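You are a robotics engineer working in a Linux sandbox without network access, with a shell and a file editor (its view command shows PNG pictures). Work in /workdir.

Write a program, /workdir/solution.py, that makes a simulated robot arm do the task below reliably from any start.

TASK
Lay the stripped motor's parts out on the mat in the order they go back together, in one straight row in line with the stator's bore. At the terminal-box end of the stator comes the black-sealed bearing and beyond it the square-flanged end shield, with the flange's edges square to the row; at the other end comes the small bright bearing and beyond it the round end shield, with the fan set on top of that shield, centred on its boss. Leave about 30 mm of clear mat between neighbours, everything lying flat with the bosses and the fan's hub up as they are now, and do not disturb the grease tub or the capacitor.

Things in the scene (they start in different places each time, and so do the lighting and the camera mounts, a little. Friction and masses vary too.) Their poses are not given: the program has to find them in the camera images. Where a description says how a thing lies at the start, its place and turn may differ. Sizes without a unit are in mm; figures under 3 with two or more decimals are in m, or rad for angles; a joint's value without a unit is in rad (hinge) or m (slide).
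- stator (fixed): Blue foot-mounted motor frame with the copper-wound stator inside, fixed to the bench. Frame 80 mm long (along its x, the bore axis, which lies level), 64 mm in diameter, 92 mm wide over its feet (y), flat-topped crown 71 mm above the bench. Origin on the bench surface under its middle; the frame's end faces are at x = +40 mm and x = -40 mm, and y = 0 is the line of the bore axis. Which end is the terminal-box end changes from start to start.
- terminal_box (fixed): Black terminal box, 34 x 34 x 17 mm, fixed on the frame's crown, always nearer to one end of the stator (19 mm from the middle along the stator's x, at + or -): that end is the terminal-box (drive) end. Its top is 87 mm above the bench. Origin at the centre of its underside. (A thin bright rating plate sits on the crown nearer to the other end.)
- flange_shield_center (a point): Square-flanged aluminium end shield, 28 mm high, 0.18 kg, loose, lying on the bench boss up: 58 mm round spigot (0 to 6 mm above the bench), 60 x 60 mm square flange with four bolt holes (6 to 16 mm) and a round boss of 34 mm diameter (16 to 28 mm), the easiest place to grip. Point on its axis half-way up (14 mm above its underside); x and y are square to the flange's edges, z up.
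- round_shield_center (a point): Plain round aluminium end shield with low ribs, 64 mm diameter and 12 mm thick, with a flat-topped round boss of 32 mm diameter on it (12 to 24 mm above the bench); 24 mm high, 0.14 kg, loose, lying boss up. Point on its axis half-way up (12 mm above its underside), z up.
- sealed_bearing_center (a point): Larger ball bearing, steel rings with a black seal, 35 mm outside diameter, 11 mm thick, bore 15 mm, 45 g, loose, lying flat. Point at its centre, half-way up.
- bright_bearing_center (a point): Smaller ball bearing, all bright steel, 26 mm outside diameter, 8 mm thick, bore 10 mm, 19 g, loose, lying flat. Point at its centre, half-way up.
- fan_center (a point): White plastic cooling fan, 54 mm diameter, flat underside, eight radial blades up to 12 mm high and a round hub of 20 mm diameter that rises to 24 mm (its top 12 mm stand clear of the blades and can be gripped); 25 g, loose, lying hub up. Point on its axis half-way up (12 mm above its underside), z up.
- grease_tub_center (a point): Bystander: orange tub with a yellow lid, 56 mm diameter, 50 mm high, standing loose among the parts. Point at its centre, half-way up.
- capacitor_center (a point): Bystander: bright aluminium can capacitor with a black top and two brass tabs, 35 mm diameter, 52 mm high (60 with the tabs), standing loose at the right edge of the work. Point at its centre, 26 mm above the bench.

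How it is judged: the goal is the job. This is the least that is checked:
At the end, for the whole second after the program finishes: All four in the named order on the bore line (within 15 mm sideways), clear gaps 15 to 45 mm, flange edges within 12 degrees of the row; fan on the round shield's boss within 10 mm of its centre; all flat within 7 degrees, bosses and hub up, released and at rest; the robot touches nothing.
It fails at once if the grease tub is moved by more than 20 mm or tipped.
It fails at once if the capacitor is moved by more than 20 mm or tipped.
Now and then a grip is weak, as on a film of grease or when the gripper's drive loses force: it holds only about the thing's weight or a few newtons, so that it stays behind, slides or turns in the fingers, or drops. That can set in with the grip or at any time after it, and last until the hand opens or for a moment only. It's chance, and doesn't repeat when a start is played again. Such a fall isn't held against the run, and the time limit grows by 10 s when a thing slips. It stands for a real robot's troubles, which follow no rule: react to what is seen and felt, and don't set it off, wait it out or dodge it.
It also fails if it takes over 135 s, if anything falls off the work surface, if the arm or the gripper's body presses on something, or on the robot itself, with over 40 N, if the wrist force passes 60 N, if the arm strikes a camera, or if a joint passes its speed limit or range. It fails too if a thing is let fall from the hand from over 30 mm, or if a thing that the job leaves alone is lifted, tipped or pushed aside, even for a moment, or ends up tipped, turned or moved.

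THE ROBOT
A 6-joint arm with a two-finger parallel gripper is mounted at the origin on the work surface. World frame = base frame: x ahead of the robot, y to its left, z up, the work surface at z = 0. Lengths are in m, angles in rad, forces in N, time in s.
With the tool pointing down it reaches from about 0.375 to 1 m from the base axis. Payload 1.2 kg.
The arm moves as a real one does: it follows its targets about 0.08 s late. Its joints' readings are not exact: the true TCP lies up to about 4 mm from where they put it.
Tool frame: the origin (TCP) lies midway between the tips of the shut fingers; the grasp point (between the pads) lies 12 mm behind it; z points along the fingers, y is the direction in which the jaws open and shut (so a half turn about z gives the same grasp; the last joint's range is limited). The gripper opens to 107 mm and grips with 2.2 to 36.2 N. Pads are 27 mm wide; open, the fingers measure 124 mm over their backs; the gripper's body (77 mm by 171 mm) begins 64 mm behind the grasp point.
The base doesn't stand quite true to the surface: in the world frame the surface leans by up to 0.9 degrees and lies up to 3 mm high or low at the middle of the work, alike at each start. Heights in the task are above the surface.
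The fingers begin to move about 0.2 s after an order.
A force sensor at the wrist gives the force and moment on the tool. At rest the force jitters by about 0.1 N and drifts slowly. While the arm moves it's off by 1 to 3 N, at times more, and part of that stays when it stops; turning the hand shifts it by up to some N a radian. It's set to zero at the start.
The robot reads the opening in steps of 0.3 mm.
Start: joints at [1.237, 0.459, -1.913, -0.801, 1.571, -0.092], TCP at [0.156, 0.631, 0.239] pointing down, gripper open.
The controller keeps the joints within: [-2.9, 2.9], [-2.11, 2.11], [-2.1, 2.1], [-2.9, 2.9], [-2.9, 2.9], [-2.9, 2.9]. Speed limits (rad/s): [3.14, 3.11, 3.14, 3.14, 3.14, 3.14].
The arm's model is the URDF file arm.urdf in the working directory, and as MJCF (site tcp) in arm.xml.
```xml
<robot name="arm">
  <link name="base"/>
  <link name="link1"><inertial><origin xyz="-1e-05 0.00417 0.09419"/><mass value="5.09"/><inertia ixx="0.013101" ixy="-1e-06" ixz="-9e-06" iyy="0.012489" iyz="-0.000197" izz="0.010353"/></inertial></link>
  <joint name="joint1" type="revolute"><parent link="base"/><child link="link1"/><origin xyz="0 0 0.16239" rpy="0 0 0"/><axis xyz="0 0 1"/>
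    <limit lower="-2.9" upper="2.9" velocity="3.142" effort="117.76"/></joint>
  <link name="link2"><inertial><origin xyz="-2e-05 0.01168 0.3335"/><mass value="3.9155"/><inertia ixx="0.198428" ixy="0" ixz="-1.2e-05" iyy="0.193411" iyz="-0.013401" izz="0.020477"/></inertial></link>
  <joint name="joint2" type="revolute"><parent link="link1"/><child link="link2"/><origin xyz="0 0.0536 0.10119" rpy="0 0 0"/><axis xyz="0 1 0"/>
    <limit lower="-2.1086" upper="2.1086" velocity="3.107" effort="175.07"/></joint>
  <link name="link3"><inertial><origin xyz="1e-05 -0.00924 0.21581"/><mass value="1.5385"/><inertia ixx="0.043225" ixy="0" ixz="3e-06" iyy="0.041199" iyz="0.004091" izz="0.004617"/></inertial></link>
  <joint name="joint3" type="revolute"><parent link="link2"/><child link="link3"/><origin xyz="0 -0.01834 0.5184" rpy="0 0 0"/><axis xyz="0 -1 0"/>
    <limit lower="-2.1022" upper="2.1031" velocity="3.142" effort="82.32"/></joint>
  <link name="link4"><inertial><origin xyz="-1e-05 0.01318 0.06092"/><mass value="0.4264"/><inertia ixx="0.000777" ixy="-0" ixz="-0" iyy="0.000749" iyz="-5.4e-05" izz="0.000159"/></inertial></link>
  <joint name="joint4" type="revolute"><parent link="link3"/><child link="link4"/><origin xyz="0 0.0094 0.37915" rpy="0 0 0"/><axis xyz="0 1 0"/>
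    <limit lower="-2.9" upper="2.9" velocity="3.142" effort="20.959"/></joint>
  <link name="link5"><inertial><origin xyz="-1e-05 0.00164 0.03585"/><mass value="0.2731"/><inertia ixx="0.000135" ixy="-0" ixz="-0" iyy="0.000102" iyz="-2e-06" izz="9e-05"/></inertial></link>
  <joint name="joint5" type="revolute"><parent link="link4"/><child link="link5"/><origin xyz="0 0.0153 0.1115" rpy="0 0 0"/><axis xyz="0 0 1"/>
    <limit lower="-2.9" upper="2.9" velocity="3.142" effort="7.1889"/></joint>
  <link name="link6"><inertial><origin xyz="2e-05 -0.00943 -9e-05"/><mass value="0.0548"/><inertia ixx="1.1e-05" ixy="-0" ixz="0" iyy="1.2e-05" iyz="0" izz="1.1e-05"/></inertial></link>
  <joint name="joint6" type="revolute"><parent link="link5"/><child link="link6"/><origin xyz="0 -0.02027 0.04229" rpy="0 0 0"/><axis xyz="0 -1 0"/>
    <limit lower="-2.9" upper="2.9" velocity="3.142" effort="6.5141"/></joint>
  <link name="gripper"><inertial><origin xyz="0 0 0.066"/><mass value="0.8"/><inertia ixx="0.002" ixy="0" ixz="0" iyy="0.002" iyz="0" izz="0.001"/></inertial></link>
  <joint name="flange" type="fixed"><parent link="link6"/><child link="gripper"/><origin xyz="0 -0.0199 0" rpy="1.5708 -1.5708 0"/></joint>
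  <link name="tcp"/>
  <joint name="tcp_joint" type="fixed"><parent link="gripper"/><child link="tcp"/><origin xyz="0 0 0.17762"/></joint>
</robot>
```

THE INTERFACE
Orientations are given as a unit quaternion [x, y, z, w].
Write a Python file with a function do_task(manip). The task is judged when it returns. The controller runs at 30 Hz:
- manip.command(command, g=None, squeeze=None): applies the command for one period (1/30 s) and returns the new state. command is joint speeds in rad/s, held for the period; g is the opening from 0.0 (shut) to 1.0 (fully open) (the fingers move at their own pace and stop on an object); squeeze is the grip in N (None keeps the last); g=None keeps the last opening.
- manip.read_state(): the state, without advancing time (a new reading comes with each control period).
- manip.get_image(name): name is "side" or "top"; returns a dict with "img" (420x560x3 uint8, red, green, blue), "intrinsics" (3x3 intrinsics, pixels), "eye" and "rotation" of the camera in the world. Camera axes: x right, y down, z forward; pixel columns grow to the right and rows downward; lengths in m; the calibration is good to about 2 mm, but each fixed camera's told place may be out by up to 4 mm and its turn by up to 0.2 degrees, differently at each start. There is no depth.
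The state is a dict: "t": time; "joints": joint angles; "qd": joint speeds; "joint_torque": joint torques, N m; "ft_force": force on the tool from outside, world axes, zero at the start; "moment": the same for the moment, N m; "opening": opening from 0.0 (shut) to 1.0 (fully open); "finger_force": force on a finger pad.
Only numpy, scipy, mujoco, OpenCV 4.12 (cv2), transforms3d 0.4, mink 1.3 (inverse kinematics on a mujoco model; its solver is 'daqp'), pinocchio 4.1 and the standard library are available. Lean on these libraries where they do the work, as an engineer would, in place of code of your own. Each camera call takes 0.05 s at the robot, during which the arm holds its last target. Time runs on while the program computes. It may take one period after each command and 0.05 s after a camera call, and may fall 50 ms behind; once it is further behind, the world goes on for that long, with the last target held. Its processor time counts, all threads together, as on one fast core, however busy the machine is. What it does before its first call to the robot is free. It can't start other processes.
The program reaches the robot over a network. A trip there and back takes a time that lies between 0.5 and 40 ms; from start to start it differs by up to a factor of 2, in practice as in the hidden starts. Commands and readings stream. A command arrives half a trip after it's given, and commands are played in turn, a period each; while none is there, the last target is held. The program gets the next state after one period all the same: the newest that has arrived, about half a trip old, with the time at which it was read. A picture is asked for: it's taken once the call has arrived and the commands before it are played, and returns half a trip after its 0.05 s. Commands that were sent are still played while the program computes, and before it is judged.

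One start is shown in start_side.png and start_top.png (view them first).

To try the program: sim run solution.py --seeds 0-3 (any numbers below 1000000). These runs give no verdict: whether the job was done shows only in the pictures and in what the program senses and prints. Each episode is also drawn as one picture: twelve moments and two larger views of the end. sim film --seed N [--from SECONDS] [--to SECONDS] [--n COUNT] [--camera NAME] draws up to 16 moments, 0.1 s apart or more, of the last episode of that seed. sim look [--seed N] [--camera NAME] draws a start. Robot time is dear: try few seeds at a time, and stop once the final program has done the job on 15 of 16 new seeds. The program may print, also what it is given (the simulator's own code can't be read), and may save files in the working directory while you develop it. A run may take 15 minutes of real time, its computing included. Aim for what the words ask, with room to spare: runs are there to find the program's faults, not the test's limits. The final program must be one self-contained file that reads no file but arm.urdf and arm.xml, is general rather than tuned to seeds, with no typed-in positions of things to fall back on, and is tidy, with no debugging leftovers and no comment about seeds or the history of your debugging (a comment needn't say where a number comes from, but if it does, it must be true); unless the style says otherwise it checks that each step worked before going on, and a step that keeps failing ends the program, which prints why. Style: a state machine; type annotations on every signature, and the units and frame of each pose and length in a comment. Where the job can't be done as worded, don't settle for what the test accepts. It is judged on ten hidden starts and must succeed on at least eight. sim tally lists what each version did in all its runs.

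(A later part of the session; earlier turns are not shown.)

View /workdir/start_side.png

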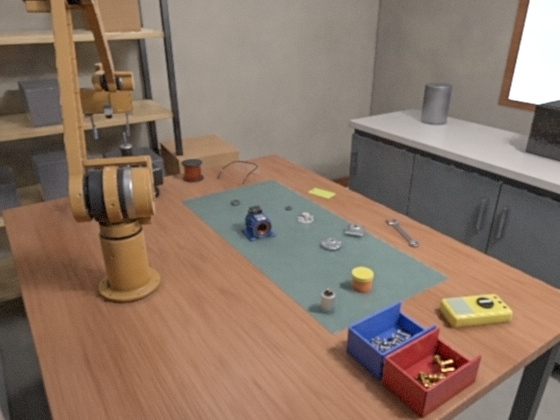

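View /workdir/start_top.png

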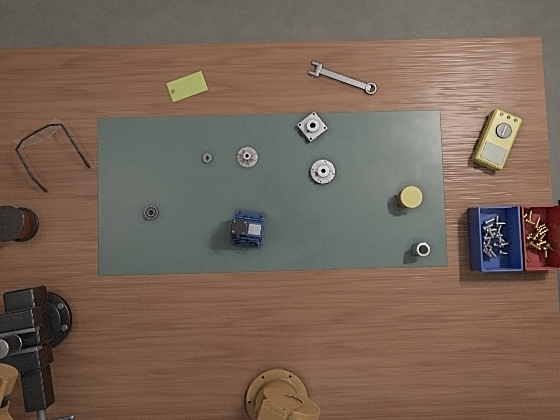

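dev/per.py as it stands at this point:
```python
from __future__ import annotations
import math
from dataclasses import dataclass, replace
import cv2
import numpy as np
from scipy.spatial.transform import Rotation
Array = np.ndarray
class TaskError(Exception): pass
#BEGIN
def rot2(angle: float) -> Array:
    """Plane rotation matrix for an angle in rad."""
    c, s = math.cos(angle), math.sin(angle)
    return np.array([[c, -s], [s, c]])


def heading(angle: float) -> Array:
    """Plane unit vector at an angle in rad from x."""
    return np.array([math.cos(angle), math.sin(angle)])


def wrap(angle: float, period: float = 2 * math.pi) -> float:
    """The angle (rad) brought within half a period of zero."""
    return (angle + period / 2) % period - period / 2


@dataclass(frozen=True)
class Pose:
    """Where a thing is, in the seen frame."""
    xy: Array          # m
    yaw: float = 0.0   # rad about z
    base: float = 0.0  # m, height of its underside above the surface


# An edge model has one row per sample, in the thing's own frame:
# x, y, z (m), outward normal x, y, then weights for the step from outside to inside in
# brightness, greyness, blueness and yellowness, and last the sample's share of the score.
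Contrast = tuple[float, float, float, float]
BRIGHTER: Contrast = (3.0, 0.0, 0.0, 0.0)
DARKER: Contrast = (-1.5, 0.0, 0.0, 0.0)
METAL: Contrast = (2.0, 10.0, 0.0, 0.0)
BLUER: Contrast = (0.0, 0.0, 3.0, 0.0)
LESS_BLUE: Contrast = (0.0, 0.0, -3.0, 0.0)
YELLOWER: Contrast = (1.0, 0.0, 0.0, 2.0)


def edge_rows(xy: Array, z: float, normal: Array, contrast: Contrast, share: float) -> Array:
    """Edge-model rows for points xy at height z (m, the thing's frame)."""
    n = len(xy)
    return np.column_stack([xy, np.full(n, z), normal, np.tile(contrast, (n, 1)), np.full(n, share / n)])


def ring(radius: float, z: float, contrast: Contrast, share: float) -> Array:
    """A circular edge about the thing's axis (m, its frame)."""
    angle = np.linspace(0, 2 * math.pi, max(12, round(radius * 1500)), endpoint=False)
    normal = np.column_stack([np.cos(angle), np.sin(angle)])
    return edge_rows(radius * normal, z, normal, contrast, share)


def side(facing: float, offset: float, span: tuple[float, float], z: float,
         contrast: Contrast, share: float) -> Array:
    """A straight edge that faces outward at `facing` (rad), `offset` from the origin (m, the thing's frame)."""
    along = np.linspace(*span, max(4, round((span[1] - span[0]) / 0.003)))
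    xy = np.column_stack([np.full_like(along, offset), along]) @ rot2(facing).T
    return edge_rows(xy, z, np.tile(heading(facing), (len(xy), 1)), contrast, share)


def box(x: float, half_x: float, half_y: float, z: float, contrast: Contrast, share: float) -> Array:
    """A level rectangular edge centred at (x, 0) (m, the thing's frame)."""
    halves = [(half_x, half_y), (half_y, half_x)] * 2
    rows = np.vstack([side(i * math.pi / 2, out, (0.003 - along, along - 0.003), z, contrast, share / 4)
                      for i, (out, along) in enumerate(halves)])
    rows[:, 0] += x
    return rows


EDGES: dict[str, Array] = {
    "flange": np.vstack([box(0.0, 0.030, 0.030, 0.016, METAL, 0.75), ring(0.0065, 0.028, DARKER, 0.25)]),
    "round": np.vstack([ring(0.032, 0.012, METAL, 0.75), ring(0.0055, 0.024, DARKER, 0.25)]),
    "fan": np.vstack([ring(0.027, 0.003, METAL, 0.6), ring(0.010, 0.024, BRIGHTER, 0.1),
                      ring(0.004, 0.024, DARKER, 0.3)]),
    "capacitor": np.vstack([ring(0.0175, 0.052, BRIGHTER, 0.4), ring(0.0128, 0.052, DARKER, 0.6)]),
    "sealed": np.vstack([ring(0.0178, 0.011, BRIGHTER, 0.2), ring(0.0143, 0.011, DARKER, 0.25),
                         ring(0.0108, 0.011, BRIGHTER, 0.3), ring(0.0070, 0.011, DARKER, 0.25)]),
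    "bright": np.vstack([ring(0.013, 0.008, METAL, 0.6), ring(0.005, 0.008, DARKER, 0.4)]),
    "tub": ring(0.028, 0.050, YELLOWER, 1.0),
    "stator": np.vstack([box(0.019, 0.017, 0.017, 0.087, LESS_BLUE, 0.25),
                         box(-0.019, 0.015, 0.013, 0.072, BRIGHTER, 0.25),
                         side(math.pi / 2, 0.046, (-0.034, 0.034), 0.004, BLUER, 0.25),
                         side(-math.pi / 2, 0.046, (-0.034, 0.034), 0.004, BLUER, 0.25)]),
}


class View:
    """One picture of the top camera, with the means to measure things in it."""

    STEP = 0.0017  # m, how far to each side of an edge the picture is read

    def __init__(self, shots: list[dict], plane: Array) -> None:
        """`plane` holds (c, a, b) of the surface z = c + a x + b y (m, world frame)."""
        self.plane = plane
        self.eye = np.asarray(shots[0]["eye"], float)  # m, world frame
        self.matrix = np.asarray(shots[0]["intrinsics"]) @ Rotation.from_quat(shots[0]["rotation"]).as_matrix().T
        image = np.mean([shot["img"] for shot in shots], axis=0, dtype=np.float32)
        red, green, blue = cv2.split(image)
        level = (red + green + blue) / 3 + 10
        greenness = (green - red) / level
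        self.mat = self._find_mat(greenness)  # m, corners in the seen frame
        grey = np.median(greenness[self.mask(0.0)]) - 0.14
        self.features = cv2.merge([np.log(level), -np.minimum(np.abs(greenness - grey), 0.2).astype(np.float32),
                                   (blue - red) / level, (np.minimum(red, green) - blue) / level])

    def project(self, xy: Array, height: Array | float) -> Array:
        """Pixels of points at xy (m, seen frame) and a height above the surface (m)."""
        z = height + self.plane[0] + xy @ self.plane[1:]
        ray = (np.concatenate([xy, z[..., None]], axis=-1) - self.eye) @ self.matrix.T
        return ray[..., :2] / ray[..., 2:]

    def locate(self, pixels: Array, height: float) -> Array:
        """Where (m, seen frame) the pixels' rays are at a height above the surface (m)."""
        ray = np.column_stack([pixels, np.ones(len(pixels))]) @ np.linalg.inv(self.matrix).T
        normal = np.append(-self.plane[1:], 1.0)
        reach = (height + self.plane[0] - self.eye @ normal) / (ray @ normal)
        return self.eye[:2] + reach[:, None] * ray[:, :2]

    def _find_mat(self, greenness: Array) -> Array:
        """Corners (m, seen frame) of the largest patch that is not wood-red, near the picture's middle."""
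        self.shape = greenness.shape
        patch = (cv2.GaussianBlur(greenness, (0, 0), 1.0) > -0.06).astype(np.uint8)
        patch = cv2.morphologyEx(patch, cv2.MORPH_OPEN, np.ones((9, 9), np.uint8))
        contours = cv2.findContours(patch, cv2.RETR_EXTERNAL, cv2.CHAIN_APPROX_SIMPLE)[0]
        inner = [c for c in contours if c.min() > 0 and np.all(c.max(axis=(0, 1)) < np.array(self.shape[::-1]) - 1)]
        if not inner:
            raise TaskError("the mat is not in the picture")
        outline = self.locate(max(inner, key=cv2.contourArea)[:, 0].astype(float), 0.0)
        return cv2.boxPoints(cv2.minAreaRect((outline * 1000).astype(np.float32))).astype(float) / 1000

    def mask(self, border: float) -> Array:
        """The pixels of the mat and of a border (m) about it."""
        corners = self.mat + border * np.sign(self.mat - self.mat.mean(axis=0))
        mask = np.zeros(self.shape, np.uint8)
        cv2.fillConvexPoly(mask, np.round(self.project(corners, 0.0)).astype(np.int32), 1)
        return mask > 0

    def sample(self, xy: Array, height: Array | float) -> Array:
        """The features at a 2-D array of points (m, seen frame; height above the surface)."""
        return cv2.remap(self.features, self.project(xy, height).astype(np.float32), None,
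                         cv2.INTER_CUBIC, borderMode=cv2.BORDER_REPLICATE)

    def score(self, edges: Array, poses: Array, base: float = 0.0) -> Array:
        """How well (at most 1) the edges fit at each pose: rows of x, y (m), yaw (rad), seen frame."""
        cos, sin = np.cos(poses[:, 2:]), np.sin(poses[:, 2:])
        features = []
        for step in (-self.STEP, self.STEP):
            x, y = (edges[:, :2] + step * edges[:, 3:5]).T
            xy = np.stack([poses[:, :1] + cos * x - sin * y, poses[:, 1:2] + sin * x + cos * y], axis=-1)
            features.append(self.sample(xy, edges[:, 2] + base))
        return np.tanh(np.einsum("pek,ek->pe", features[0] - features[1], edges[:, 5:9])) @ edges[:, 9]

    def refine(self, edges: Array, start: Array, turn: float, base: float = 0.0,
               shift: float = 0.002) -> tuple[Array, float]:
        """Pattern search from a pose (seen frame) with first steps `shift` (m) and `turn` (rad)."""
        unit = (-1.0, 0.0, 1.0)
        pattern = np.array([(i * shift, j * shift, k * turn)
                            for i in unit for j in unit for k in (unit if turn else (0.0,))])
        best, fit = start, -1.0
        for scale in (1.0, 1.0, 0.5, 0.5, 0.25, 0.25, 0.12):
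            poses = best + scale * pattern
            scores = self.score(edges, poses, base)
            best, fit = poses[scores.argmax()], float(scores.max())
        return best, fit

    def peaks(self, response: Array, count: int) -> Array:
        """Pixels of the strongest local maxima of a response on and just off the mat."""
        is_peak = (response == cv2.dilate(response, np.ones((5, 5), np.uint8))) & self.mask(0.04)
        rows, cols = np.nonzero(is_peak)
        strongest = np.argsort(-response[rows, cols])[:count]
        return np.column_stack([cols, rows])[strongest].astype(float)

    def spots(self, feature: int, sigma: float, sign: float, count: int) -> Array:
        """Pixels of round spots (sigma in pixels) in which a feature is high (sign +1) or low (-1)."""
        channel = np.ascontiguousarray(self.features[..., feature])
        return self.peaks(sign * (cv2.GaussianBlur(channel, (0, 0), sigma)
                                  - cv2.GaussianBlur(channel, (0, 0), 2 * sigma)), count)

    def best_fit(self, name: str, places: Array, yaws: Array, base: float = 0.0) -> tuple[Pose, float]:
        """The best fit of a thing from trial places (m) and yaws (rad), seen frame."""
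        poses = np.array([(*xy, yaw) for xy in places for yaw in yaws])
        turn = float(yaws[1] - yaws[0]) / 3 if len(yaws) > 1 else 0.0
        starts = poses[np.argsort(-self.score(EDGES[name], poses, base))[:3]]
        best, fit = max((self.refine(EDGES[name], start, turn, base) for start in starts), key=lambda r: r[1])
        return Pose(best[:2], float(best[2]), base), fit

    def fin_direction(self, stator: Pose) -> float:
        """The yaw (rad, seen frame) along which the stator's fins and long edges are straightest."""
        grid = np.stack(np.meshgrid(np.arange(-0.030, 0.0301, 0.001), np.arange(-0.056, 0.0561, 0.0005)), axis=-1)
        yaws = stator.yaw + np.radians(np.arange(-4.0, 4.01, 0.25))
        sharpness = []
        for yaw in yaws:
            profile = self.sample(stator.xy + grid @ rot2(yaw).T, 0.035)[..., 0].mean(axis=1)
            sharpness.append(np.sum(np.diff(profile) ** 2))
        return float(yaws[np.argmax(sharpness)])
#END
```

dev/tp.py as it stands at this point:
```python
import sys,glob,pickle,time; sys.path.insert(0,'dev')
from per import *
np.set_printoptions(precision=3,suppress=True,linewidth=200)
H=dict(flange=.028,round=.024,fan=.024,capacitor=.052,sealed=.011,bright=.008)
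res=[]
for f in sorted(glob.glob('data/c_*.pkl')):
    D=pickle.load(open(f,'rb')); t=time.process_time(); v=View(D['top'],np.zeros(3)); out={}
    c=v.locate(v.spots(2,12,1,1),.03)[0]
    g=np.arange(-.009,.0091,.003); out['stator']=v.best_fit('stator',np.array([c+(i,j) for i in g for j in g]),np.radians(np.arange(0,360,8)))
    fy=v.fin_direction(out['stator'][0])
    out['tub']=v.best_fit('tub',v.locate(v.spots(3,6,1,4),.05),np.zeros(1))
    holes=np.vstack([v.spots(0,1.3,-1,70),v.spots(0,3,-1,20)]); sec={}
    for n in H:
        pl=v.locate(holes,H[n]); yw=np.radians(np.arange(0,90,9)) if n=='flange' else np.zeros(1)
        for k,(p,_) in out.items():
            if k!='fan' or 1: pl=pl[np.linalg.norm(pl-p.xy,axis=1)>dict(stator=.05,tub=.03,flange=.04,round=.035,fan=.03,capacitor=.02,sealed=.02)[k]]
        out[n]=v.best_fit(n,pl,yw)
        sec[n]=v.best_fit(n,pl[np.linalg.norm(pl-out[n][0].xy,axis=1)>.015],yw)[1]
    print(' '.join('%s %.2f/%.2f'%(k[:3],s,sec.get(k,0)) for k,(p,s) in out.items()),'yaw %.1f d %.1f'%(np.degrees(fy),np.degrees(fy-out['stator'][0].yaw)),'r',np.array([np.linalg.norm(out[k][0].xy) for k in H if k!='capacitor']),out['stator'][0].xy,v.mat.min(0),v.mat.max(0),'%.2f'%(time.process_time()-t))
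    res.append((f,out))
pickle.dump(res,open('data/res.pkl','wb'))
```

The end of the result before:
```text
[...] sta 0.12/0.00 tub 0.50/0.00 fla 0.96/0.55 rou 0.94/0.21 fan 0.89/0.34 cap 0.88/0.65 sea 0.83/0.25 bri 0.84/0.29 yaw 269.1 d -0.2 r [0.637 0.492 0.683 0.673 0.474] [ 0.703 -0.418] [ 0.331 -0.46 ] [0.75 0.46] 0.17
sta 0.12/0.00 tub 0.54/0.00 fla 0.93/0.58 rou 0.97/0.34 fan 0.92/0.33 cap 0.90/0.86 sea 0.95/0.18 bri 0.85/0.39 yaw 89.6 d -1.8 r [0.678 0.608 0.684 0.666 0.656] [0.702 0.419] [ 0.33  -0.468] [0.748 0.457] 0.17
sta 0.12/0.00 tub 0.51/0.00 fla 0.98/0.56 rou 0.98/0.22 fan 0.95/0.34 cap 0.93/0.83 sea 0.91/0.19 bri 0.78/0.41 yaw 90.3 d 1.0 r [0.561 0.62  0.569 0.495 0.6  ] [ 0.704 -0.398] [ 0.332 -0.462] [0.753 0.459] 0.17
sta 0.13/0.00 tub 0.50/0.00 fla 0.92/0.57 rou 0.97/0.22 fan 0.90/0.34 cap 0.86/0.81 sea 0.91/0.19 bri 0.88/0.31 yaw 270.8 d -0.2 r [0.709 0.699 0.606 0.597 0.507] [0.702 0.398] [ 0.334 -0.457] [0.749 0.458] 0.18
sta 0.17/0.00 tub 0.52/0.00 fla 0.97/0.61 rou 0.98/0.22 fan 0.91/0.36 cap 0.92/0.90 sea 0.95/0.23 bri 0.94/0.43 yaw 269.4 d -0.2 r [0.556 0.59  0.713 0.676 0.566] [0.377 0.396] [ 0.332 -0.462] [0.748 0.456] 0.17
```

```bash
cd /workdir; cat > dev/fold.py <<'E'
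import pickle, numpy as np, mujoco
m=mujoco.MjModel.from_xml_path('arm.xml'); d=mujoco.MjData(m)
def grav(q):
    d.qpos[:]=q; mujoco.mj_forward(m,d); return d.qfrc_bias.copy()
def do_task(manip):
    q=manip.read_state()['joints'].copy()
    def go(q1,T,g=None):
        nonlocal q
        n=int(T*30); q0=q.copy()
        for i in range(1,n+1):
            s=i/n; s=s**3*(10-15*s+6*s*s); qn=q0+s*(q1-q0); st=manip.command((qn-q)*30,g); q=qn
        for i in range(12): st=manip.command(np.zeros(6),g)
        print(np.round(q,3),np.round(st['joints']-q,4),np.round(st['ft_force'],2)); return st
    go(np.array([-.5,.6,-1.5,2.3,-1.571,-.5]),3.5)
    base=None; v=np.zeros(6); v[3]=.1
    for i in range(175):
        st=manip.command(v); q+=v/30; r=st['joint_torque']-grav(st['joints'])
        if i==12: base=r
        if i%6==0: print(round(st['joints'][3],3),np.round(q-st['joints'],3),np.round(r,2),np.round(st['ft_force'],1))
        if base is not None and abs(r-base)[3]>1.0: print('contact',st['joints'],r); break
    pickle.dump(manip.get_image('side'),open('data/fold.pkl','wb'))
    go(q-[0,0,0,.1,0,0],.4)
E
sim run dev/fold.py --seeds 0;  python -c "
import pickle,cv2,numpy as np
o=pickle.load(open('data/fold.pkl','rb'))
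cv2.imwrite('pics/g.png',cv2.resize(o['img'][...,::-1],None,fx=2.5,fy=2.5,interpolation=cv2.INTER_CUBIC))"
```

View /workdir/pics/g.png

```text
seed 0: ran (11.88 s)
  peaks (forces smoothed over 0.04 s; joint_speed as a share of its limit): {'wrist_N': 0.59, 'joint_speed': 0.53}
  printed:
    [-0.5    0.6   -1.5    2.3   -1.571 -0.5  ] [ 0.0003 -0.     -0.     -0.0006 -0.0001  0.    ] [-5.15 -5.01 -1.35]
    2.299 [-0.     0.     0.     0.004  0.    -0.   ] [-0.76  2.28  0.73  0.39 -0.06 -0.1 ] [-5.2 -4.9 -1.7]
    2.316 [-0.    -0.     0.     0.007  0.    -0.   ] [-0.99  2.21  0.77  0.24 -0.03 -0.09] [-4.9 -5.9 -1.1]
    2.336 [-0.     0.    -0.     0.007  0.    -0.   ] [-0.91  2.18  0.7   0.23  0.01 -0.1 ] [-5.3 -4.9 -1.1]
    2.356 [-0.     0.    -0.     0.007  0.    -0.   ] [-0.94  2.15  0.69  0.24  0.02 -0.08] [-5.  -4.4 -1.4]
    2.376 [-0.     0.    -0.     0.007  0.    -0.   ] [-0.94  2.12  0.66  0.26  0.04 -0.09] [-4.9 -5.1 -0.6]
    2.396 [-0.    -0.    -0.     0.007  0.    -0.   ] [-0.94  2.12  0.62  0.26  0.07 -0.1 ] [-4.8 -4.3 -0.7]
    2.416 [-0.    -0.    -0.     0.007  0.    -0.   ] [-0.95  2.1   0.6   0.25  0.08 -0.08] [-5.9 -5.1 -1.4]
    2.436 [-0.     0.    -0.     0.007  0.    -0.   ] [-0.95  2.07  0.57  0.25  0.05 -0.09] [-5.2 -4.9 -0.9]
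    2.456 [-0.    -0.    -0.     0.007  0.    -0.   ] [-0.93  2.05  0.54  0.25  0.09 -0.08] [-5.1 -5.  -0.5]
    2.476 [-0.     0.    -0.     0.007  0.    -0.   ] [-0.92  2.04  0.51  0.24  0.09 -0.07] [-4.7 -5.1  0.1]
    2.496 [ 0.     0.    -0.     0.007  0.    -0.   ] [-0.91  2.01  0.49  0.24  0.08 -0.07] [-4.7 -4.5 -0.2]
    2.516 [-0.     0.    -0.     0.007 -0.    -0.   ] [-0.91  2.02  0.45  0.22  0.07 -0.1 ] [-5.6 -4.8 -0.4]
    2.536 [ 0.     0.    -0.     0.007 -0.    -0.   ] [-0.91  2.01  0.42  0.23  0.07 -0.07] [-5.6 -5.  -0. ]
    2.556 [-0.    -0.    -0.     0.007 -0.    -0.   ] [-0.93  1.97  0.36  0.26  0.06 -0.1 ] [-5.8 -5.2 -0.1]
    2.576 [-0.     0.    -0.     0.007 -0.    -0.   ] [-0.91  1.98  0.34  0.23  0.05 -0.08] [-5.3 -4.9  0. ]
    2.596 [-0.     0.    -0.     0.007  0.    -0.   ] [-0.91  1.96  0.31  0.22  0.05 -0.09] [-5.4 -4.6  0.3]
    2.616 [ 0.     0.    -0.     0.007 -0.    -0.   ] [-0.89  1.95  0.29  0.24  0.06 -0.08] [-5.7 -4.6  0.4]
    2.636 [ 0.     0.    -0.     0.007 -0.    -0.   ] [-0.91  1.96  0.25  0.24  0.05 -0.09] [-5.2 -4.9 -0.1]
    2.656 [-0.    -0.    -0.     0.007 -0.    -0.   ] [-0.89  1.94  0.2   0.23  0.03 -0.06] [-5.2 -4.4  0. ]
    2.676 [-0.    -0.    -0.     0.007 -0.    -0.   ] [-0.91  1.93  0.16  0.23  0.05 -0.09] [-5.4 -4.2  0.3]
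    2.696 [ 0.     0.    -0.     0.007 -0.    -0.   ] [-0.9   1.92  0.12  0.26  0.05 -0.08] [-5.3 -4.   0.5]
    2.716 [-0.     0.    -0.     0.007 -0.    -0.   ] [-0.88  1.91  0.07  0.23  0.03 -0.09] [-5.4 -4.9  0.1]
    2.736 [-0.     0.    -0.     0.007 -0.    -0.   ] [-0.89  1.91  0.04  0.22  0.03 -0.08] [-5.3 -5.6  0.7]
    2.756 [-0.     0.    -0.     0.007 -0.    -0.   ] [-0.9   1.92  0.02  0.24  0.02 -0.07] [-5.4 -4.4  0.3]
    2.776 [-0.     0.    -0.     0.007 -0.    -0.   ] [-0.88  1.91 -0.05  0.22  0.01 -0.1 ] [-4.8 -4.6  0.9]
    2.796 [-0.    -0.    -0.     0.007 -0.    -0.   ] [-0.88  1.9  -0.07  0.23 -0.01 -0.1 ] [-6.2 -4.7  0.8]
    2.816 [-0.     0.    -0.     0.007 -0.    -0.   ] [-0.88  1.9  -0.14  0.23 -0.01 -0.08] [-5.2 -4.9  1. ]
    2.836 [-0.     0.    -0.     0.007 -0.    -0.   ] [-0.86  1.89 -0.17  0.24 -0.01 -0.09] [-5.1 -4.7  0.6]
    2.856 [ 0.     0.    -0.     0.007 -0.    -0.   ] [-0.86  1.91 -0.21  0.22  0.01 -0.11] [-5.  -4.8  0.5]
    2.876 [-0.     0.    -0.     0.007 -0.    -0.   ] [-0.87  1.91 -0.25  0.22 -0.02 -0.1 ] [-5.3 -4.8  0.8]
    [-0.5    0.6   -1.5    2.783 -1.571 -0.5  ] [ 0.     -0.      0.0001 -0.0004  0.      0.    ] [-5.41 -4.76  0.65]
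seed 0 drawn, picture: /workdir/pics/film_42_0.png
1 run
```

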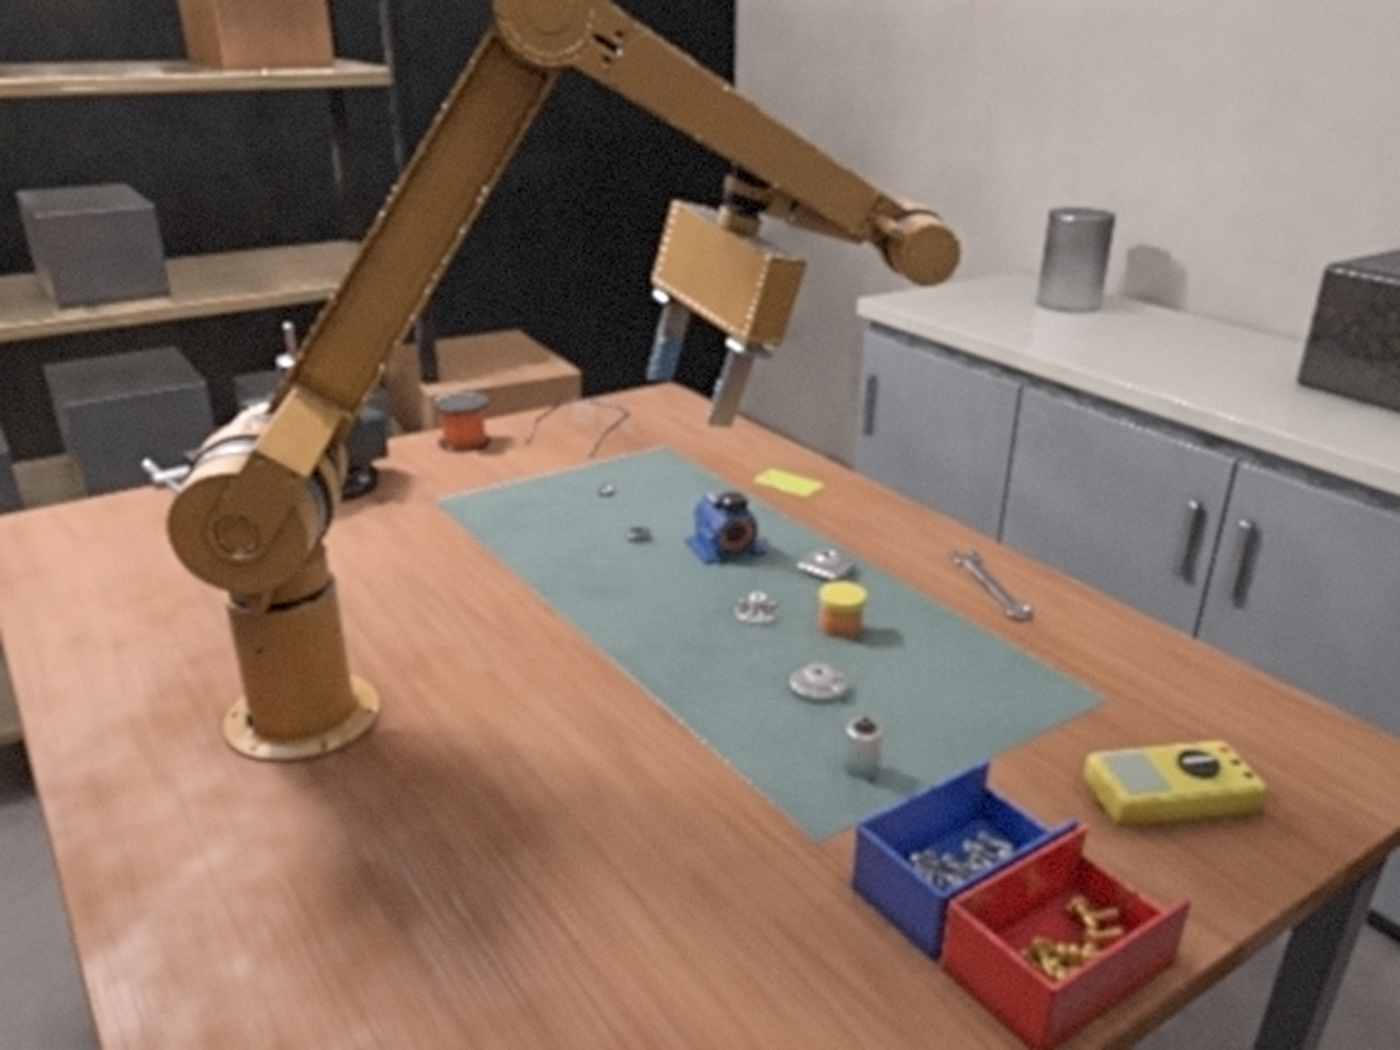

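```bash
cd /workdir; python - <<'E'
s=open('dev/per.py').read()
s=s.replace("(blue - red) / level, (np.minimum(red, green) - blue) / level])","np.maximum((blue - green) / level, 0.0),\n                                   np.maximum((green - blue) / level, 0.0)])")
s=s.replace("BLUER: Contrast = (0.0, 0.0, 3.0","BLUER: Contrast = (0.0, 0.0, 4.0").replace("(0.0, 0.0, -3.0","(0.0, 0.0, -4.0")
open('dev/per.py','w').write(s)
s=open('dev/tp.py').read()
s=s.replace("capacitor=.052,sealed=.011","sealed=.011,capacitor=.052").replace("v.mat.min(0),v.mat.max(0),","")
open('dev/tp.py','w').write(s)
E
python dev/tp.py
cat > dev/scan.py <<'E'
import sys,pickle; sys.path.insert(0,'dev')
from per import *
np.set_printoptions(precision=2,suppress=True,linewidth=200)
res=pickle.load(open('data/res.pkl','rb')); V=[View(pickle.load(open(f,'rb'))['top'],np.zeros(3)) for f,_ in res]
def scan(lbl,name,fn,vals):
    s=[np.mean([v.score(fn(x/1e3),np.array([[*o[name][0].xy,o[name][0].yaw]]))[0] for v,(f,o) in zip(V,res)]) for x in vals]
    print(lbl,vals[np.argmax(s)],np.array(s))
A=lambda c,h=3,s=.5:np.arange(c-h,c+h+.01,s)
scan('tub','tub',lambda r:ring(r,.05,YELLOWER,1),A(28))
for n,r,z,c in [('flange',6.5,28,DARKER),('round',5.5,24,DARKER),('round',32,12,METAL),('round',16,24,BRIGHTER),('fan',27,3,METAL),('fan',10,24,BRIGHTER),('fan',4,24,DARKER),('capacitor',17.5,52,BRIGHTER),('capacitor',13,52,DARKER),('sealed',18,11,BRIGHTER),('sealed',14,11,DARKER),('sealed',11,11,BRIGHTER),('sealed',7,11,DARKER),('bright',13,8,METAL),('bright',5,8,DARKER)]:
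    scan(f'{n} {r}',n,lambda r:ring(r,z/1e3,c,1),A(r))
for f,off,sp,z,c in [(0,36,(-.012,.012),.087,LESS_BLUE),(2,-2,(-.012,.012),.087,LESS_BLUE),(1,17,(-.031,-.007)[::-1],.087,LESS_BLUE),(0,-5,(-.01,.01),.072,BRIGHTER),(2,35,(-.01,.01),.072,BRIGHTER),(1,13,(.01,.03),.072,BRIGHTER),(3,13,(-.03,-.01),.072,BRIGHTER),(1,46,(-.03,.03),.004,BLUER),(3,46,(-.03,.03),.004,BLUER),(0,39,(-.044,-.036),.004,BLUER),(2,39,(-.044,-.036),.004,BLUER),(0,40,(-.025,.025),.04,BLUER),(2,40,(-.025,.025),.04,BLUER)]:
    scan(f'side {f} {off}','stator',lambda r:side(f*math.pi/2,r,sorted(sp),z,c,1),A(off,4))
E
python dev/scan.py
```

```text
sta 0.25/0.00 tub 0.53/0.00 fla 0.96/0.53 rou 0.90/0.22 fan 0.92/0.34 sea 0.89/0.30 cap 0.91/0.26 bri 0.89/0.27 yaw 7.4 d -2.2 r [0.605 0.711 0.589 0.643 0.653] [0.497 0.106] 0.22
sta 0.57/0.00 tub 0.54/0.00 fla 0.95/0.58 rou 0.98/0.22 fan 0.91/0.35 sea 0.90/0.20 cap 0.92/0.16 bri 0.93/0.35 yaw 260.8 d -0.5 r [0.693 0.548 0.607 0.653 0.61 ] [ 0.467 -0.021] 0.17
sta 0.25/0.00 tub 0.48/0.00 fla 0.94/0.56 rou 0.95/0.22 fan 0.90/0.34 sea 0.93/0.23 cap 0.89/0.16 bri 0.88/0.33 yaw 271.8 d -0.2 r [0.649 0.582 0.598 0.565 0.7  ] [ 0.54  -0.081] 0.16
sta 0.28/0.00 tub 0.52/0.00 fla 0.97/0.59 rou 0.98/0.23 fan 0.95/0.37 sea 0.91/0.28 cap 0.92/0.18 bri 0.92/0.40 yaw 352.5 d -0.5 r [0.689 0.562 0.549 0.56  0.665] [0.595 0.096] 0.17
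sta 0.54/0.00 tub 0.50/0.00 fla 0.96/0.58 rou 0.98/0.20 fan 0.92/0.34 sea 0.90/0.24 cap 0.89/0.19 bri 0.88/0.35 yaw 260.7 d -2.3 r [0.666 0.647 0.648 0.554 0.504] [0.469 0.114] 0.17
sta 0.29/0.00 tub 0.53/0.00 fla 0.96/0.53 rou 0.98/0.28 fan 0.93/0.29 sea 0.84/0.14 cap 0.93/0.15 bri 0.83/0.31 yaw 82.2 d 1.2 r [0.628 0.52  0.688 0.637 0.581] [0.519 0.003] 0.17
sta 0.37/0.00 tub 0.52/0.00 fla 0.98/0.57 rou 0.98/0.22 fan 0.93/0.35 sea 0.95/0.25 cap 0.94/0.17 bri 0.91/0.50 yaw 107.7 d -1.0 r [0.541 0.601 0.561 0.52  0.676] [ 0.518 -0.013] 0.16
sta 0.34/0.00 tub 0.51/0.00 fla 0.95/0.55 rou 0.94/0.21 fan 0.92/0.33 sea 0.89/0.20 cap 0.88/0.15 bri 0.86/0.28 yaw 93.0 d -4.0 r [0.65  0.599 0.688 0.682 0.612] [ 0.482 -0.017] 0.17
sta 0.59/0.00 tub 0.48/0.00 fla 0.95/0.56 rou 0.94/0.28 fan 0.92/0.36 sea 0.90/0.22 cap 0.94/0.16 bri 0.87/0.34 yaw 96.6 d 0.2 r [0.708 0.721 0.634 0.709 0.515] [ 0.479 -0.126] 0.18
sta 0.52/0.00 tub 0.50/0.00 fla 0.97/0.57 rou 0.97/0.22 fan 0.94/0.37 sea 0.91/0.24 cap 0.90/0.16 bri 0.86/0.23 yaw 263.5 d -1.5 r [0.691 0.681 0.6   0.52  0.598] [ 0.467 -0.058] 0.17
sta 0.22/0.00 tub 0.51/0.00 fla 0.94/0.55 rou 0.96/0.26 fan 0.92/0.35 sea 0.89/0.22 cap 0.84/0.14 bri 0.93/0.31 yaw 79.0 d 1.0 r [0.715 0.502 0.623 0.578 0.56 ] [0.531 0.024] 0.16
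sta 0.46/0.00 tub 0.52/0.00 fla 0.94/0.55 rou 0.95/0.28 fan 0.91/0.34 sea 0.85/0.24 cap 0.93/0.15 bri 0.83/0.25 yaw 262.5 d -2.5 r [0.616 0.652 0.617 0.682 0.641] [ 0.435 -0.069] 0.16
sta 0.55/0.00 tub 0.49/0.00 fla 0.98/0.59 rou 0.97/0.24 fan 0.93/0.35 sea 0.95/0.28 cap 0.85/0.12 bri 0.95/0.37 yaw 261.9 d 0.2 r [0.645 0.689 0.656 0.661 0.704] [0.499 0.037] 0.16
sta 0.52/0.00 tub 0.52/0.00 fla 0.97/0.56 rou 0.98/0.27 fan 0.94/0.34 sea 0.95/0.19 cap 0.93/0.15 bri 0.94/0.30 yaw 263.4 d -1.3 r [0.643 0.625 0.632 0.538 0.593] [0.463 0.078] 0.17
sta 0.49/0.00 tub 0.53/0.00 fla 0.95/0.58 rou 0.97/0.22 fan 0.91/0.35 sea 0.92/0.14 cap 0.84/0.15 bri 0.94/0.38 yaw 98.3 d -2.7 r [0.591 0.575 0.581 0.528 0.708] [0.43  0.097] 0.17
sta 0.59/0.00 tub 0.55/0.00 fla 0.98/0.58 rou 0.96/0.35 fan 0.92/0.34 sea 0.93/0.22 cap 0.18/0.16 bri 0.89/0.41 yaw 266.5 d 0.5 r [0.483 0.65  0.582 0.711 0.605] [0.451 0.028] 0.17
sta 0.43/0.00 tub 0.50/0.00 fla 0.96/0.55 rou 0.97/0.24 fan 0.92/0.35 sea 0.21/0.20 cap 0.14/0.14 bri 0.74/0.30 yaw 87.7 d -4.0 r [0.657 0.574 0.704 0.52  0.688] [0.487 0.001] 0.17
sta 0.42/0.00 tub 0.48/0.00 fla 0.90/0.59 rou 0.97/0.32 fan 0.90/0.35 sea 0.92/0.21 cap 0.89/0.18 bri 0.91/0.23 yaw 79.2 d -0.8 r [0.683 0.614 0.703 0.665 0.63 ] [0.436 0.006] 0.17
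sta 0.54/0.00 tub 0.49/0.00 fla 0.97/0.58 rou 0.97/0.24 fan 0.94/0.36 sea 0.95/0.26 cap 0.89/0.16 bri 0.88/0.33 yaw 89.9 d 0.2 r [0.634 0.623 0.662 0.532 0.531] [ 0.492 -0.11 ] 0.18
sta 0.34/0.00 tub 0.53/0.00 fla 0.93/0.57 rou 0.98/0.30 fan 0.92/0.35 sea 0.88/0.22 cap 0.85/0.20 bri 0.92/0.30 yaw 79.0 d 4.0 r [0.71  0.705 0.656 0.552 0.669] [0.585 0.129] 0.17
sta 0.49/0.00 tub 0.49/0.00 fla 0.99/0.57 rou 0.98/0.36 fan 0.88/0.36 sea 0.92/0.21 cap 0.22/0.13 bri 0.91/0.49 yaw 80.6 d 0.2 r [0.59  0.685 0.641 0.636 0.701] [0.508 0.152] 0.17
sta 0.41/0.00 tub 0.49/0.00 fla 0.93/0.60 rou 0.95/0.29 fan 0.92/0.34 sea 0.94/0.21 cap 0.91/0.13 bri 0.91/0.26 yaw 80.8 d -0.2 r [0.681 0.536 0.522 0.694 0.612] [0.598 0.089] 0.16
sta 0.49/0.00 tub 0.53/0.00 fla 0.96/0.57 rou 0.98/0.32 fan 0.93/0.34 sea 0.91/0.21 cap 0.89/0.15 bri 0.94/0.30 yaw 271.0 d 4.0 r [0.707 0.565 0.696 0.6   0.567] [ 0.455 -0.051] 0.17
sta 0.24/0.00 tub 0.51/0.00 fla 0.97/0.60 rou 0.98/0.22 fan 0.93/0.35 sea 0.95/0.22 cap 0.92/0.15 bri 0.97/0.35 yaw -3.9 d -3.2 r [0.648 0.711 0.591 0.664 0.716] [ 0.543 -0.072] 0.17
sta 0.52/0.00 tub 0.54/0.00 fla 0.97/0.55 rou 0.97/0.24 fan 0.92/0.34 sea 0.94/0.23 cap 0.92/0.15 bri 0.95/0.38 yaw 94.0 d 1.0 r [0.604 0.6   0.672 0.649 0.67 ] [ 0.478 -0.032] 0.17
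sta 0.44/0.00 tub 0.49/0.00 fla 0.93/0.57 rou 0.97/0.21 fan 0.89/0.35 sea 0.87/0.24 cap 0.86/0.13 bri 0.88/0.24 yaw 266.9 d -1.7 r [0.661 0.613 0.646 0.676 0.591] [ 0.465 -0.049] 0.16
sta 0.45/0.00 tub 0.53/0.00 fla 0.96/0.57 rou 0.95/0.29 fan 0.93/0.36 sea 0.89/0.21 cap 0.90/0.21 bri 0.87/0.27 yaw 93.7 d 3.0 r [0.617 0.616 0.683 0.647 0.535] [0.445 0.067] 0.17
sta 0.52/0.00 tub 0.56/0.00 fla 0.93/0.57 rou 0.97/0.30 fan 0.89/0.34 sea 0.22/0.93 cap 0.85/0.20 bri 0.95/0.33 yaw 266.1 d -1.3 r [0.508 0.643 0.699 0.602 0.721] [0.473 0.024] 0.17
sta 0.55/0.00 tub 0.51/0.00 fla 0.98/0.56 rou 0.98/0.25 fan 0.88/0.36 sea 0.96/0.23 cap 0.92/0.16 bri 0.93/0.35 yaw 259.4 d -1.3 r [0.585 0.682 0.673 0.648 0.656] [0.519 0.105] 0.17
sta 0.53/0.00 tub 0.54/0.00 fla 0.98/0.58 rou 0.97/0.22 fan 0.92/0.36 sea 0.92/0.25 cap 0.93/0.14 bri 0.96/0.36 yaw 265.2 d 1.5 r [0.619 0.585 0.492 0.607 0.67 ] [ 0.478 -0.024] 0.16
sta 0.52/0.00 tub 0.50/0.00 fla 0.93/0.57 rou 0.97/0.22 fan 0.91/0.35 sea 0.93/0.19 cap 0.90/0.13 bri 0.90/0.33 yaw 92.5 d -0.5 r [0.601 0.523 0.684 0.596 0.68 ] [ 0.45  -0.075] 0.17
sta 0.52/0.00 tub 0.50/0.00 fla 0.96/0.57 rou 0.96/0.30 fan 0.92/0.35 sea 0.92/0.24 cap 0.85/0.16 bri 0.90/0.31 yaw 270.5 d 1.5 r [0.626 0.618 0.581 0.562 0.645] [0.445 0.012] 0.16
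sta 0.36/0.00 tub 0.54/0.00 fla 0.97/0.62 rou 0.98/0.30 fan 0.73/0.36 sea 0.94/0.19 cap 0.92/0.18 bri 0.93/0.30 yaw 83.0 d 4.0 r [0.654 0.604 0.711 0.555 0.688] [ 0.539 -0.039] 0.17
sta 0.54/0.00 tub 0.51/0.00 fla 0.96/0.59 rou 0.97/0.27 fan 0.94/0.35 sea 0.24/0.92 cap 0.89/0.85 bri 0.32/0.31 yaw 264.9 d -0.8 r [0.711 0.601 0.574 0.555 0.575] [0.506 0.092] 0.16
sta 0.43/0.00 tub 0.52/0.00 fla 0.96/0.56 rou 0.97/0.21 fan 0.90/0.33 sea 0.89/0.25 cap 0.89/0.17 bri 0.84/0.31 yaw 93.6 d -0.8 r [0.67  0.658 0.67  0.583 0.587] [0.409 0.152] 0.17
sta 0.40/0.00 tub 0.50/0.00 fla 0.96/0.55 rou 0.94/0.21 fan 0.89/0.34 sea 0.83/0.25 cap 0.88/0.15 bri 0.84/0.27 yaw 100.1 d -1.2 r [0.637 0.492 0.683 0.673 0.474] [ 0.45  -0.083] 0.17
sta 0.44/0.00 tub 0.54/0.00 fla 0.93/0.58 rou 0.97/0.34 fan 0.92/0.33 sea 0.95/0.16 cap 0.90/0.17 bri 0.85/0.29 yaw 267.6 d -1.7 r [0.678 0.608 0.684 0.666 0.656] [ 0.485 -0.036] 0.17
sta 0.54/0.00 tub 0.50/0.00 fla 0.98/0.56 rou 0.98/0.22 fan 0.95/0.34 sea 0.91/0.19 cap 0.93/0.15 bri 0.78/0.35 yaw 274.3 d 0.0 r [0.561 0.62  0.569 0.495 0.6  ] [ 0.445 -0.092] 0.18
sta 0.48/0.00 tub 0.50/0.00 fla 0.92/0.57 rou 0.97/0.22 fan 0.90/0.34 sea 0.91/0.17 cap 0.86/0.16 bri 0.88/0.31 yaw 93.7 d -1.2 r [0.709 0.699 0.606 0.597 0.507] [0.433 0.094] 0.17
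sta 0.52/0.00 tub 0.52/0.00 fla 0.97/0.61 rou 0.98/0.22 fan 0.91/0.36 sea 0.95/0.23 cap 0.92/0.16 bri 0.94/0.30 yaw 85.3 d 1.0 r [0.556 0.59  0.713 0.676 0.566] [0.467 0.08 ] 0.18
tub 28.5 [0.16 0.22 0.29 0.37 0.44 0.49 0.51 0.52 0.5  0.46 0.4  0.34 0.28]
flange 6.5 6.5 [0.03 0.41 0.71 0.89 0.97 0.99 1.   0.99 0.98 0.94 0.85 0.66 0.4 ]
round 5.5 5.0 [0.75 0.89 0.96 0.98 0.99 0.99 0.99 0.98 0.96 0.89 0.71 0.43 0.13]
round 32 32.0 [ 0.18  0.44  0.68  0.84  0.92  0.95  0.96  0.95  0.89  0.75  0.49  0.17 -0.14]
round 16 15.0 [ 0.32  0.51  0.66  0.75  0.78  0.77  0.72  0.59  0.37  0.1  -0.17 -0.38 -0.49]
fan 27 27.5 [0.09 0.28 0.48 0.66 0.78 0.85 0.88 0.88 0.85 0.79 0.66 0.48 0.26]
fan 10 9.5 [-0.3   0.25  0.64  0.8   0.86  0.87  0.86  0.82  0.74  0.6   0.4   0.16 -0.05]
fan 4 3.0 [0.76 0.91 0.97 0.99 1.   1.   1.   0.99 0.97 0.91 0.77 0.53 0.19]
capacitor 17.5 17.0 [ 0.05  0.51  0.72  0.83  0.88  0.89  0.88  0.83  0.73  0.53  0.28  0.03 -0.15]
capacitor 13 12.0 [ 0.62  0.76  0.83  0.86  0.87  0.85  0.78  0.63  0.34 -0.02 -0.33 -0.52 -0.65]
sealed 18 18.0 [-0.91 -0.84 -0.51  0.05  0.54  0.75  0.8   0.78  0.67  0.45  0.11 -0.21 -0.41]
sealed 14 14.5 [-0.81 -0.64 -0.29  0.2   0.58  0.76  0.82  0.83  0.79  0.65  0.35 -0.04 -0.38]
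sealed 11 10.5 [-0.5   0.36  0.82  0.92  0.95  0.95  0.94  0.84  0.44 -0.3  -0.77 -0.89 -0.91]
sealed 7 6.5 [ 0.21  0.53  0.75  0.85  0.88  0.89  0.85  0.71  0.34 -0.23 -0.63 -0.8  -0.86]
bright 13 12.5 [ 0.42  0.57  0.69  0.77  0.83  0.85  0.85  0.81  0.73  0.57  0.33  0.08 -0.13]
bright 5 4.0 [0.71 0.84 0.91 0.94 0.95 0.95 0.93 0.89 0.79 0.62 0.41 0.21 0.07]
side 0 36 35.0 [ 0.09  0.1   0.12  0.13  0.15  0.16  0.16  0.16  0.15  0.13  0.1   0.07  0.03 -0.01 -0.06 -0.09 -0.12]
side 2 -2 -2.5 [ 0.21  0.23  0.25  0.27  0.29  0.3   0.31  0.32  0.31  0.3   0.27  0.23  0.16  0.08 -0.   -0.09 -0.16]
side 1 17 17.5 [ 0.11  0.14  0.17  0.2   0.24  0.28  0.32  0.37  0.4   0.42  0.42  0.39  0.35  0.28  0.18  0.08 -0.  ]
side 0 -5 -4.0 [-0.09 -0.14 -0.16 -0.11  0.03  0.25  0.5   0.71  0.84  0.91  0.93  0.92  0.88  0.8   0.66  0.45  0.18]
side 2 35 33.5 [ 0.11  0.35  0.56  0.72  0.8   0.83  0.83  0.8   0.74  0.6   0.4   0.18  0.01 -0.1  -0.14 -0.12 -0.07]
side 1 13 13.0 [-0.19 -0.13  0.02  0.2   0.4   0.57  0.7   0.78  0.8   0.78  0.72  0.62  0.5   0.39  0.34  0.34  0.37]
side 3 13 13.0 [-0.16 -0.04  0.15  0.36  0.55  0.67  0.73  0.76  0.77  0.75  0.7   0.6   0.49  0.43  0.43  0.49  0.56]
side 1 46 46.0 [0.22 0.23 0.24 0.26 0.27 0.29 0.31 0.32 0.32 0.32 0.31 0.29 0.26 0.23 0.2  0.18 0.15]
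side 3 46 46.0 [0.16 0.17 0.2  0.23 0.26 0.29 0.32 0.34 0.35 0.35 0.33 0.31 0.29 0.26 0.23 0.19 0.16]
side 0 39 39.5 [0.11 0.11 0.12 0.13 0.15 0.18 0.2  0.22 0.23 0.23 0.23 0.23 0.23 0.22 0.21 0.2  0.19]
side 2 39 39.0 [0.15 0.16 0.18 0.19 0.21 0.22 0.23 0.25 0.25 0.25 0.24 0.24 0.23 0.22 0.2  0.18 0.16]
side 0 40 41.0 [-0.01  0.    0.02  0.04  0.07  0.1   0.13  0.15  0.17  0.19  0.19  0.19  0.19  0.17  0.16  0.14  0.12]
side 2 40 42.0 [0.03 0.05 0.06 0.09 0.11 0.15 0.18 0.22 0.25 0.28 0.31 0.32 0.32 0.32 0.31 0.29 0.27]
```

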